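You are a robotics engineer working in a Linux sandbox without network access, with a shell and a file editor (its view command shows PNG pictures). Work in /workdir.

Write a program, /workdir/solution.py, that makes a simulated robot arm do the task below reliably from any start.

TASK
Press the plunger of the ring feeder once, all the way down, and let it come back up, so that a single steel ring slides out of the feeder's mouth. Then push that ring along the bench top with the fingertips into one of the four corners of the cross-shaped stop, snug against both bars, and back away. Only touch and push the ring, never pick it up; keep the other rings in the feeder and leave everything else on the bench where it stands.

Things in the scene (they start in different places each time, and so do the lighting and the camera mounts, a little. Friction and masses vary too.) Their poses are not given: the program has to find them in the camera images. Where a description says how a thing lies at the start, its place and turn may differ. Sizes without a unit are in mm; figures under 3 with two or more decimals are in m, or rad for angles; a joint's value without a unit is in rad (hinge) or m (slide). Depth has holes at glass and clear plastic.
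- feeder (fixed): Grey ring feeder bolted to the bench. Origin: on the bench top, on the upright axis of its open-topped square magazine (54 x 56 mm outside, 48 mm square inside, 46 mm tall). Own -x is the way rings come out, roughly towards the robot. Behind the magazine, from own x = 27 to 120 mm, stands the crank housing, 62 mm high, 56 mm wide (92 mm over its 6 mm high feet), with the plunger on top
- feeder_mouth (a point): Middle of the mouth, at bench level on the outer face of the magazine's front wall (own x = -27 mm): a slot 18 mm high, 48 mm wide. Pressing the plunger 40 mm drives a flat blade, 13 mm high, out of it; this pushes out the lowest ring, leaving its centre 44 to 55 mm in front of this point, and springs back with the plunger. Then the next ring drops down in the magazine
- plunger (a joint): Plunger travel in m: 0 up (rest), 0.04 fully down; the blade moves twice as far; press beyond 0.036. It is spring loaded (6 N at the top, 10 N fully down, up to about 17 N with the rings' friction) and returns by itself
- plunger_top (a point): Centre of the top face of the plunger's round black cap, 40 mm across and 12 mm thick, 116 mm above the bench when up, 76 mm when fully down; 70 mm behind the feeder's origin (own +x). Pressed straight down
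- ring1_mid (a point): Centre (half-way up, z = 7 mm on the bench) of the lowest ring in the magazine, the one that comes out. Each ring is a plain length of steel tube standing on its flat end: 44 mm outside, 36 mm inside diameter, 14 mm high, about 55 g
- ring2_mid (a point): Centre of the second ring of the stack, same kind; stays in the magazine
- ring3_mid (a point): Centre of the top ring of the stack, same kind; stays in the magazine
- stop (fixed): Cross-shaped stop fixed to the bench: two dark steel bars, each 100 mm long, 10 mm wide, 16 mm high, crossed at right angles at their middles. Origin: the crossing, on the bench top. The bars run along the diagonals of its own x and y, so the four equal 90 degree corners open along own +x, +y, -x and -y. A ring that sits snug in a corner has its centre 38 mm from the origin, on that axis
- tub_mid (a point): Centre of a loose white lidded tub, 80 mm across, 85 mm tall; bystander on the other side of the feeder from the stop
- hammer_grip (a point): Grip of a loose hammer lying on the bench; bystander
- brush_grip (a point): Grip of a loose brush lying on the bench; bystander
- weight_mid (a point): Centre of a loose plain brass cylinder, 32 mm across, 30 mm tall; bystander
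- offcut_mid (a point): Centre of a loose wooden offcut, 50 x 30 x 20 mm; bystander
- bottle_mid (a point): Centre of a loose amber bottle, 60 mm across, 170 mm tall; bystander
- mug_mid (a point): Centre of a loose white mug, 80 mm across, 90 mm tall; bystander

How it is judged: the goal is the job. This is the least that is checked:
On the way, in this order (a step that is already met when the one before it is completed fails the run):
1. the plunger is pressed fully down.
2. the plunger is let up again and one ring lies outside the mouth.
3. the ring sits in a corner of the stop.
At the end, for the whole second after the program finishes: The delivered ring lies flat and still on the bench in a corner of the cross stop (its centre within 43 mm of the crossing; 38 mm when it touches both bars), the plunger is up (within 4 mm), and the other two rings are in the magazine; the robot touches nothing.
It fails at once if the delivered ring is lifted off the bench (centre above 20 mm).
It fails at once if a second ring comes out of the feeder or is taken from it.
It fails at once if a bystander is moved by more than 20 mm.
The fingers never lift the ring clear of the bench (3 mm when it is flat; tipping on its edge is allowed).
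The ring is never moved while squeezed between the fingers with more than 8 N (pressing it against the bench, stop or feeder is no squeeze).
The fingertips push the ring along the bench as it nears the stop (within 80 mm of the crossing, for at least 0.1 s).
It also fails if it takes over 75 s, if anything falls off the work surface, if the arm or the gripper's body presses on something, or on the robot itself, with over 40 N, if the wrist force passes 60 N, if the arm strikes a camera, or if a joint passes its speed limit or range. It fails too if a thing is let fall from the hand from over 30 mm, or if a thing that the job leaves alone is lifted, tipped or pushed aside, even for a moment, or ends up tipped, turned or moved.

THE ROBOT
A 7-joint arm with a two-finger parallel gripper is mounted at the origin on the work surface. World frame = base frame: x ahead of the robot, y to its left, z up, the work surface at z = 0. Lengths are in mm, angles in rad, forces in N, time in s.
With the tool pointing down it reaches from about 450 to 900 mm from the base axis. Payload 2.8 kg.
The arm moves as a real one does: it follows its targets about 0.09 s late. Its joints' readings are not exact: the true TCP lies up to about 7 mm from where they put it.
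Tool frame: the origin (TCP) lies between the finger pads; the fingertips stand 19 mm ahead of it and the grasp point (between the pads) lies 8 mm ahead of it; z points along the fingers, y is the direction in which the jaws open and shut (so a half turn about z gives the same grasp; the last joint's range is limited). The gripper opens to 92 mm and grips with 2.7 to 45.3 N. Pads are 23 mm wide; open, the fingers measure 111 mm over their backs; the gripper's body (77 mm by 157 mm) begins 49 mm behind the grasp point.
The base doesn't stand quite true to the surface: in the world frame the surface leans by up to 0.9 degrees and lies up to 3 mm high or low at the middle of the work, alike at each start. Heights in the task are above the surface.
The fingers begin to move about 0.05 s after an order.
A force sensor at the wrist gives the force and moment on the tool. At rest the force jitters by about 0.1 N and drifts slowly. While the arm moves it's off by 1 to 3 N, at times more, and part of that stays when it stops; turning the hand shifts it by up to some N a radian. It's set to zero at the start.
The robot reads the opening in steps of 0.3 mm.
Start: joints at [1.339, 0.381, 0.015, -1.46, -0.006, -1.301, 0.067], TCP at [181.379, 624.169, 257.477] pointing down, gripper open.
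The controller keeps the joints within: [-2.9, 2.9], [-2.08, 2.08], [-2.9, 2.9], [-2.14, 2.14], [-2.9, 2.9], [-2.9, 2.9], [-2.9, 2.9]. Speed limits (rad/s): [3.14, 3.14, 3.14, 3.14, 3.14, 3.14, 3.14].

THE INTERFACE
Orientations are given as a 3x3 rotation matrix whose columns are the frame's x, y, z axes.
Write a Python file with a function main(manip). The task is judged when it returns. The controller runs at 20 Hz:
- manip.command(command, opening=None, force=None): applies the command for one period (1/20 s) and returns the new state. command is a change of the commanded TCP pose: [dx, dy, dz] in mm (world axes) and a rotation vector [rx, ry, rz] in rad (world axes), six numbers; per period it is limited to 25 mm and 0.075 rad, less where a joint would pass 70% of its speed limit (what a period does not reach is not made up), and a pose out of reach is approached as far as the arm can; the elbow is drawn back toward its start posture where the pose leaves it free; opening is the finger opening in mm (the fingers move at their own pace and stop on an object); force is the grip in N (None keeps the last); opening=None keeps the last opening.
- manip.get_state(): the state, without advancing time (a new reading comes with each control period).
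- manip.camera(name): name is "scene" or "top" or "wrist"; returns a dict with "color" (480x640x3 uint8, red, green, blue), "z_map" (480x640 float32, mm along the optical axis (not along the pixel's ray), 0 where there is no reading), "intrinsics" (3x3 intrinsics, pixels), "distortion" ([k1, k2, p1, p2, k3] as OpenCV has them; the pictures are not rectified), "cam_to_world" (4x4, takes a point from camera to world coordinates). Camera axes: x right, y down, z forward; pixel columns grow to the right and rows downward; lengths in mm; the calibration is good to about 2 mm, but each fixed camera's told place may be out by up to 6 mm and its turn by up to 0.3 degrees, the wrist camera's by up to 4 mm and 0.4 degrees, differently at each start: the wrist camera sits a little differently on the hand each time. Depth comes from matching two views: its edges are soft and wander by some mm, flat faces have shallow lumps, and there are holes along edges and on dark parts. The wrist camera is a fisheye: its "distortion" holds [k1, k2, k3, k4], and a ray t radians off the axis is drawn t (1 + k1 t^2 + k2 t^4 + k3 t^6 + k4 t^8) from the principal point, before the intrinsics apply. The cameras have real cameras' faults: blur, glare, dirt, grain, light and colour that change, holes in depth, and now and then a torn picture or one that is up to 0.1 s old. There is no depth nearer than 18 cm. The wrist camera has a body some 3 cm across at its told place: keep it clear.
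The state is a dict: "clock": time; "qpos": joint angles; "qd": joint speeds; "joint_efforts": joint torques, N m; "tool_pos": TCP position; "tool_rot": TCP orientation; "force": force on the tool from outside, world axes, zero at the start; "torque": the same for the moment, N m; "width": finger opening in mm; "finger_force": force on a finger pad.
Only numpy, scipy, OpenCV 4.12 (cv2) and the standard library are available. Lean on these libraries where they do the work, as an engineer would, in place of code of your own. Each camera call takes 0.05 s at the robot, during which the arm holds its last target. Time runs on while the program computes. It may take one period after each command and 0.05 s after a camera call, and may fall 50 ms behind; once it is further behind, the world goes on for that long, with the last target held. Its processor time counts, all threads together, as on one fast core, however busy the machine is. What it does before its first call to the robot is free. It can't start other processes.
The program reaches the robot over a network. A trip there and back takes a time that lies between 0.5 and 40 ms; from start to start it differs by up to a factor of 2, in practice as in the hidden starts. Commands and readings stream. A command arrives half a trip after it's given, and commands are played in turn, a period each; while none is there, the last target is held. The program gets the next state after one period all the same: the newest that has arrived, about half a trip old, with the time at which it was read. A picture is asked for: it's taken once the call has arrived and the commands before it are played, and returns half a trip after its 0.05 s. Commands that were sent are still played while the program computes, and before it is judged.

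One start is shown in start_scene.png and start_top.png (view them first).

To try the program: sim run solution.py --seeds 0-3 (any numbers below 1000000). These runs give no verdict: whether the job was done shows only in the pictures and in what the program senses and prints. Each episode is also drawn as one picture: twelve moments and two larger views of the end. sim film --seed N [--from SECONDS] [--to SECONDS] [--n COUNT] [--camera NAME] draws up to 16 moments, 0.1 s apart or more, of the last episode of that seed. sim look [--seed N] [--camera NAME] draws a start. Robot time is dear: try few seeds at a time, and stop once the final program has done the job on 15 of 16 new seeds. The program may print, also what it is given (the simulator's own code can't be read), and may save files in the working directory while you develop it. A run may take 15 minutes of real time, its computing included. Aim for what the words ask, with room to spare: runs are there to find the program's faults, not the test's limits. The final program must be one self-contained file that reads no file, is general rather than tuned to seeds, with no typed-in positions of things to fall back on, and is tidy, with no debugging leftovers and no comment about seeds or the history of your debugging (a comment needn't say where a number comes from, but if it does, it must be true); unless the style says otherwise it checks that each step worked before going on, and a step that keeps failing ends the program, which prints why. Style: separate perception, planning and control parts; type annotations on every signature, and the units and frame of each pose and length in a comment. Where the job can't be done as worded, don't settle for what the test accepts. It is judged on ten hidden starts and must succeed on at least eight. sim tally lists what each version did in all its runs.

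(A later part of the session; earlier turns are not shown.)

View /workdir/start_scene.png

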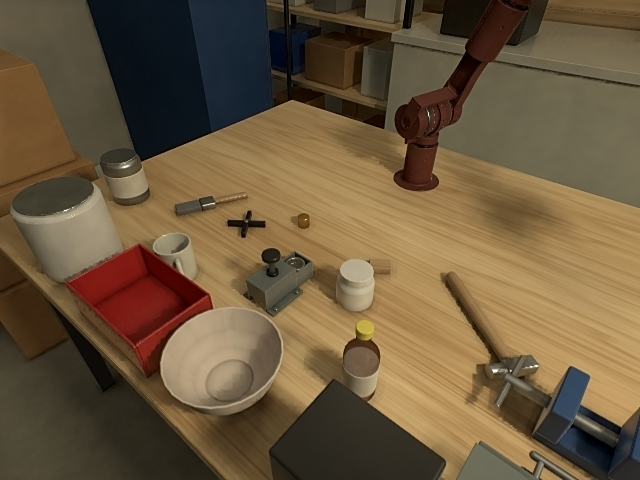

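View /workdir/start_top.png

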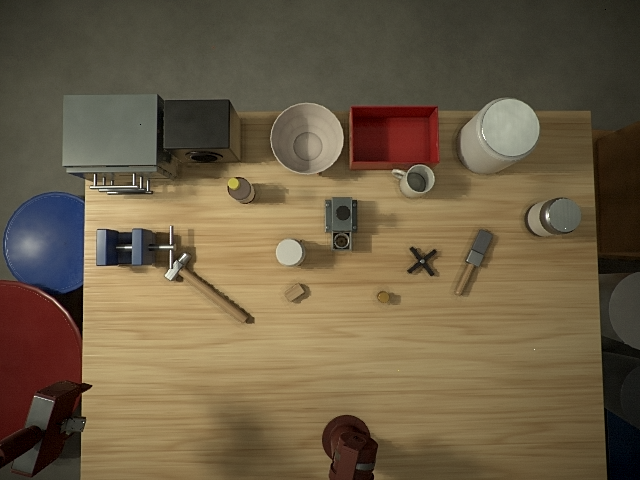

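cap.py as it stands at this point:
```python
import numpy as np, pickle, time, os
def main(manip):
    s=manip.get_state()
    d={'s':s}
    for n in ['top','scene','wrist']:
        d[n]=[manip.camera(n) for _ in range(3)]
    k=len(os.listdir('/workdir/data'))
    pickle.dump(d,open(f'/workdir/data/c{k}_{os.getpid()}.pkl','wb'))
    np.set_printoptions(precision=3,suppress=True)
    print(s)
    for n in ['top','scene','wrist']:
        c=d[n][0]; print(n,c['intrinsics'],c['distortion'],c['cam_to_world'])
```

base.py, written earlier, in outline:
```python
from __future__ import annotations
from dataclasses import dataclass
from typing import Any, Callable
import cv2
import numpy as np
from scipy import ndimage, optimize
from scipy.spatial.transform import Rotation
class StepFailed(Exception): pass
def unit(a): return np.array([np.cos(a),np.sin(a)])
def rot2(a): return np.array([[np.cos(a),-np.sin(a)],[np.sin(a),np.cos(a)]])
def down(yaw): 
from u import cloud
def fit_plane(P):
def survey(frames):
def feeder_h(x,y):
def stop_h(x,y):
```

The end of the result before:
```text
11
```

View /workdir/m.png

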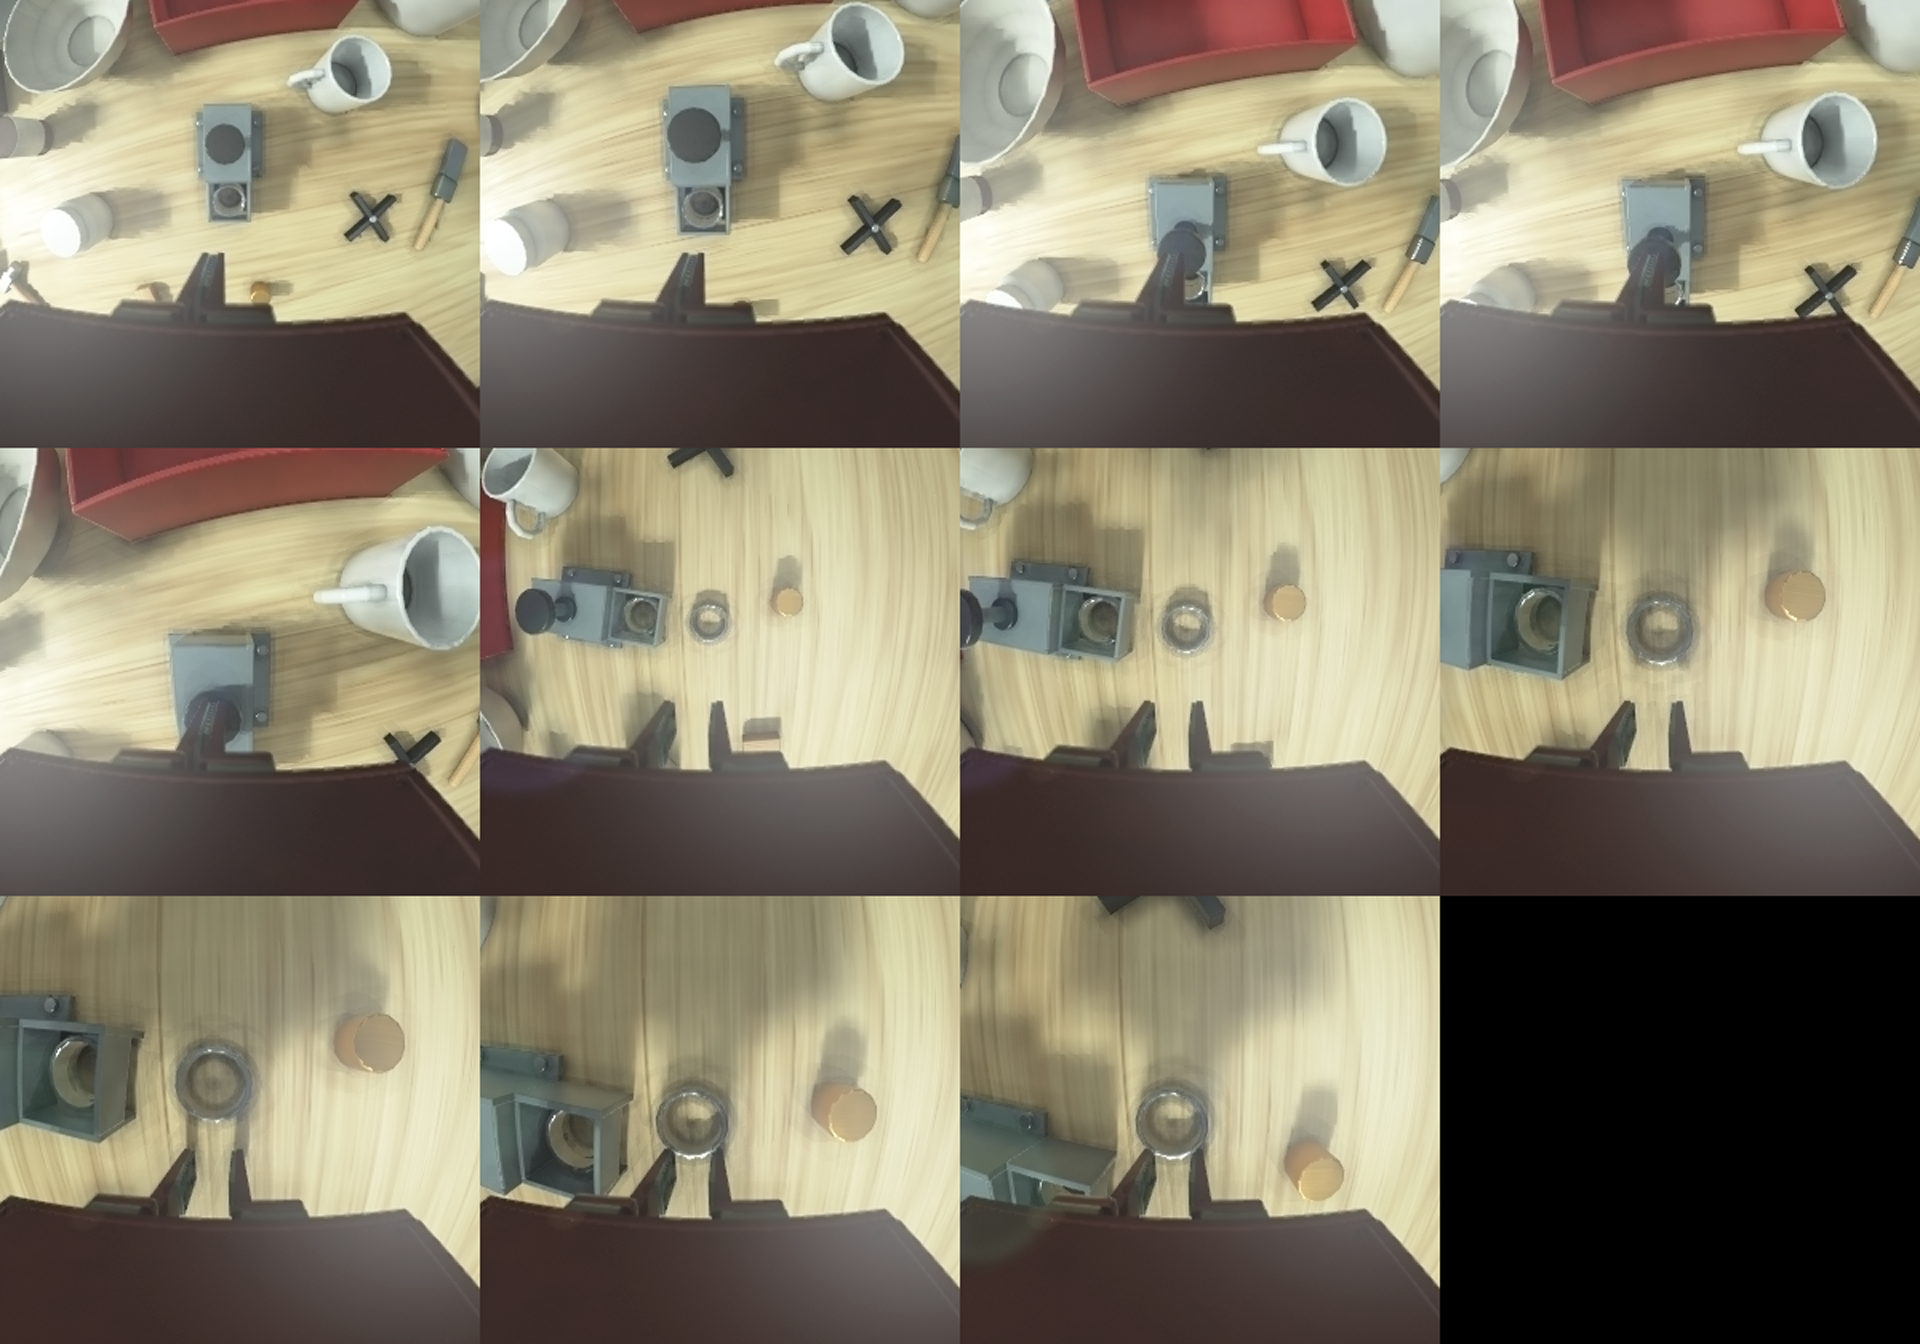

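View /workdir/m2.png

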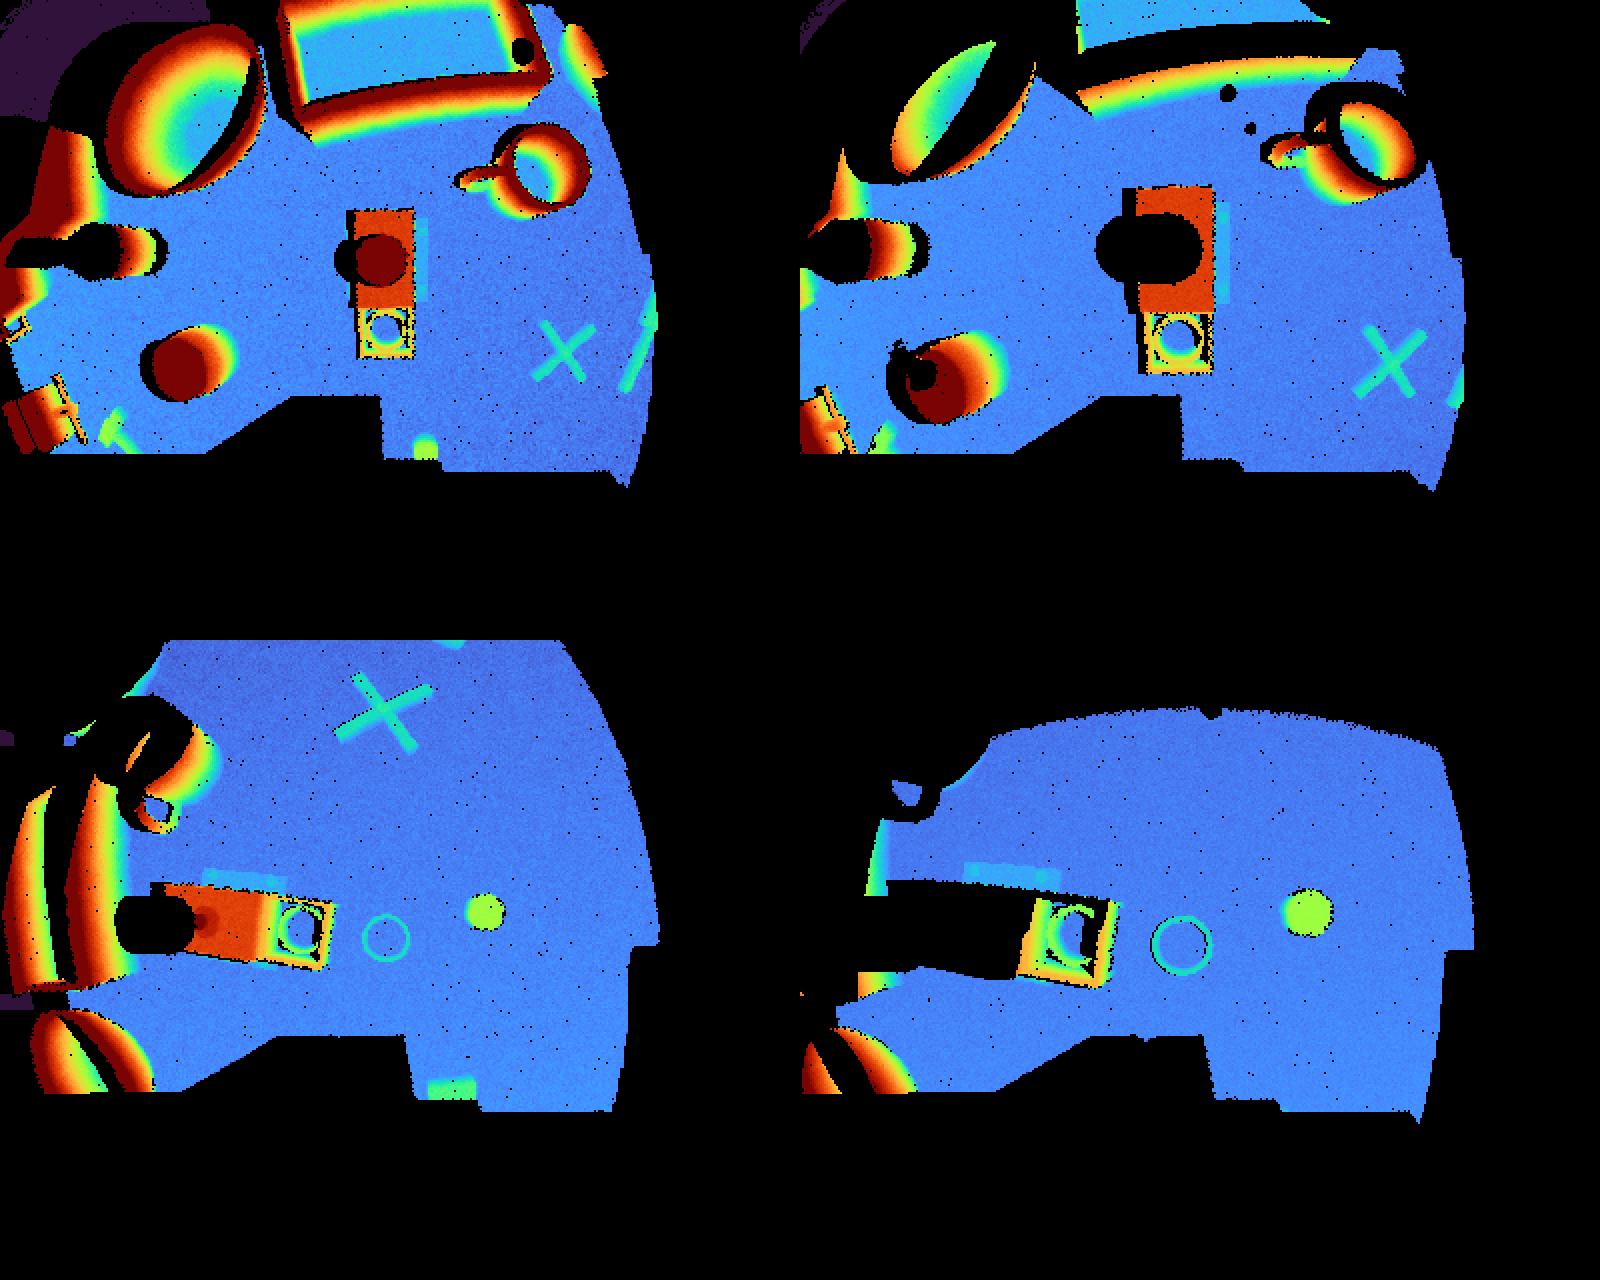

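```bash
cd /workdir; cat > cap.py <<'E'
import pickle, time, os
def main(manip):
    d={'top':[manip.camera('top') for _ in range(4)]}
    p=f'/workdir/data/t_{int(time.time()*10)%1000000}_{os.getpid()}.pkl'
    pickle.dump(d,open(p,'wb')); print(p)
E
sim run cap.py --seeds 10-29 | grep -E "^seed.*ran|data/" | paste - - | tee seeds.txt | cut -c1-120
cat > t1.py <<'E'
from base import *
import pickle,glob
np.set_printoptions(precision=2,suppress=True)
ims=[]
for l in open('seeds.txt'):
    d=pickle.load(open(l.split()[-1],'rb'))
    H,k=survey(d['top']); F=match(H,feeder_h,np.radians(np.arange(-60,61,4)),144);S=match(H,stop_h,np.radians(np.arange(-45,45,4)),63)
    r=F[1:3]-77*unit(F[3])
    print(l.split()[1],k*[57,57,1],F,S,np.hypot(*r).round(),rot2(-F[3])@(S[1:3]-F[1:3]))
    im=cv2.applyColorMap(np.clip((H+10)/100*255,0,255).astype(np.uint8),cv2.COLORMAP_TURBO)[::-1,::-1]; ims.append(im)
cv2.imwrite('m.png',np.vstack([np.hstack(ims[i:i+5]) for i in range(0,20,5)]))
st,fr=pickle.load(open(glob.glob('data/e1*')[0],'rb'))
for c,s in st:
    if 11.7<s['clock']<13.4: print(s['clock'],s['tool_pos'][2],s['force'])
E
python3 t1.py
```

View /workdir/m.png

```text
seed 10: ran (1.51 s)	    /workdir/data/t_159977_4299.pkl
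seed 11: ran (1.51 s)	    /workdir/data/t_159978_4301.pkl
seed 12: ran (1.51 s)	    /workdir/data/t_159970_4303.pkl
seed 13: ran (1.51 s)	    /workdir/data/t_159976_4304.pkl
seed 14: ran (1.51 s)	    /workdir/data/t_160124_5100.pkl
seed 15: ran (1.51 s)	    /workdir/data/t_160129_5103.pkl
seed 16: ran (1.51 s)	    /workdir/data/t_160137_5106.pkl
seed 17: ran (1.51 s)	    /workdir/data/t_160136_5109.pkl
seed 18: ran (1.51 s)	    /workdir/data/t_160261_5901.pkl
seed 19: ran (1.51 s)	    /workdir/data/t_160266_5904.pkl
seed 20: ran (1.51 s)	    /workdir/data/t_160282_5907.pkl
seed 21: ran (1.51 s)	    /workdir/data/t_160267_5910.pkl
seed 22: ran (1.51 s)	    /workdir/data/t_160391_6702.pkl
seed 23: ran (1.51 s)	    /workdir/data/t_160393_6705.pkl
seed 24: ran (1.51 s)	    /workdir/data/t_160402_6708.pkl
seed 25: ran (1.51 s)	    /workdir/data/t_160419_6711.pkl
seed 26: ran (1.51 s)	    /workdir/data/t_160530_7503.pkl
seed 27: ran (1.51 s)	    /workdir/data/t_160527_7506.pkl
seed 28: ran (1.51 s)	    /workdir/data/t_160547_7509.pkl
seed 29: ran (1.51 s)	    /workdir/data/t_160552_7512.pkl
10: [-0.22  0.7  -0.34] [  0.04 627.     6.    -0.14] [  0.34 504.   192.     0.26] 551.0 [-147.69  167.07]
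11: [-0.43  0.44  6.62] [  0.04 561.   -54.    -0.21] [  0.31 483.   246.     0.12] 487.0 [-138.67  277.23]
12: [-0.1   0.64 -1.28] [  0.06 594.   -21.     0.21] [  0.27 534.   258.    -0.09] 520.0 [ -0.68 285.38]
13: [0.15 0.64 1.4 ] [  0.05 630.   -27.    -0.14] [   0.17  513.   -132.     -0.02] 554.0 [-101.25 -120.26]
14: [-0.21  0.44  3.32] [  0.05 555.   -30.    -0.21] [   0.19  528.   -237.     -0.3 ] 480.0 [  16.63 -208.09]
15: [-0.39  0.63  6.47] [  0.06 612.    -9.    -0.21] [  0.28 513.   144.     0.26] 537.0 [-128.65  129.07]
16: [-0.2   0.29  3.21] [  0.04 585.     9.    -0.07] [   0.27  525.   -255.     -0.23] 508.0 [ -41.44 -267.54]
17: [-0.31  0.63 -1.28] [  0.05 558.    24.     0.  ] [   0.33  588.   -234.     -0.02] 482.0 [  30. -258.]
18: [-0.18  0.71 -5.2 ] [  0.05 594.    45.    -0.21] [  0.23 585.   246.     0.12] 522.0 [-50.59 194.74]
19: [ 0.02  0.55 -5.78] [  0.05 627.    -9.    -0.21] [  0.25 483.   219.     0.4 ] 552.0 [-188.26  193.08]
20: [-0.34  0.23  9.79] [  0.05 558.    -3.     0.  ] [   0.24  516.   -156.     -0.09] 481.0 [ -42. -153.]
21: [-0.03  0.72  3.69] [  0.05 606.    66.    -0.21] [   0.28  477.   -240.     -0.3 ] 537.0 [ -62.56 -326.13]
22: [-0.09  0.58  9.26] [  0.05 612.   -30.     0.07] [   0.26  492.   -258.      0.12] 536.0 [-135.61 -219.07]
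23: [-0.23  0.58 -1.19] [  0.06 579.    18.    -0.21] [  0.21 507.   198.     0.26] 505.0 [-107.85  161.1 ]
24: [-0.31  0.63  2.89] [  0.06 594.     0.     0.07] [  0.27 522.   192.     0.12] 517.0 [-58.43 196.55]
25: [-0.37  0.44 -6.27] [  0.06 567.     6.    -0.07] [   0.35  495.   -276.     -0.09] 490.0 [ -52.15 -286.34]
26: [-0.29  0.63  3.5 ] [  0.04 585.   -24.    -0.07] [   0.25  534.   -159.     -0.02] 509.0 [ -41.46 -138.23]
27: [-0.23  0.2   1.76] [  0.05 567.    -3.    -0.14] [  0.27 543.   147.    -0.09] 491.0 [-44.64 145.2 ]
28: [-0.2   0.57  4.7 ] [  0.05 588.    42.    -0.28] [   0.29  528.   -168.     -0.16] 518.0 [   0.21 -218.4 ]
29: [-0.34  0.49 -0.53] [  0.04 570.     3.     0.21] [  0.3 465.  168.   -0.3] 495.0 [-68.4  183.23]
11.7417 99.01105660066521 [-11.67   2.76  29.62]
11.8917 99.01361939966247 [-11.57   2.65  29.36]
11.9417 99.02044174497419 [-11.33   2.51  28.78]
11.9917 99.04578080870276 [-11.01   2.42  27.27]
12.0417 99.07759597002129 [-10.29   2.    24.7 ]
12.0917 99.12329962152617 [-8.83  1.79 21.25]
12.1417 99.18173714263591 [-6.46  1.35 16.69]
12.1917 99.24736491640034 [-3.69  0.8  11.98]
12.2417 99.40916434169621 [-0.49  0.02  8.38]
12.2917 100.21313326435681 [-0.4  -0.01  8.33]
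12.3417 101.69143531063195 [-0.34 -0.01  8.18]
12.3917 103.62724180189595 [-0.63  0.13  8.02]
12.4417 105.87164297114853 [-0.19 -0.04  7.65]
12.4917 108.31322700623159 [-0.39 -0.7   7.09]
12.5417 110.886535987943 [-0.67 -0.21  6.93]
12.5917 113.57172215852482 [-0.71 -0.68  6.31]
12.6417 116.37143063673592 [-0.76 -0.56  7.15]
12.6917 119.24039852740262 [-0.28 -0.72  6.7 ]
12.7417 122.15306582365446 [ 0.14 -0.17  6.27]
12.7917 125.10626342621805 [-0.02 -0.17  6.05]
12.8417 128.05962980445133 [0.23 0.12 5.86]
12.8917 130.9839324869438 [-0.13  0.05  5.13]
12.9417 133.86739843339117 [ 0.19 -0.73  5.31]
12.9917 136.74995173907007 [ 0.33 -0.91  5.34]
13.0417 139.52543850929055 [ 0.5  -0.78  3.7 ]
13.0917 140.75473022226043 [-0.7  -0.17 -0.43]
13.1417 142.55752677898505 [-0.68 -0.15 -0.03]
13.1917 145.31122296379323 [-1.08 -0.74 -0.4 ]
13.2417 148.26609975518542 [-0.68 -0.12 -0.33]
13.2917 151.11829153721274 [-0.41  0.36  0.11]
13.3417 153.7535308431907 [-0.22 -0.41 -0.31]
13.3917 155.99761665850326 [-0.4  -0.25 -0.21]
```

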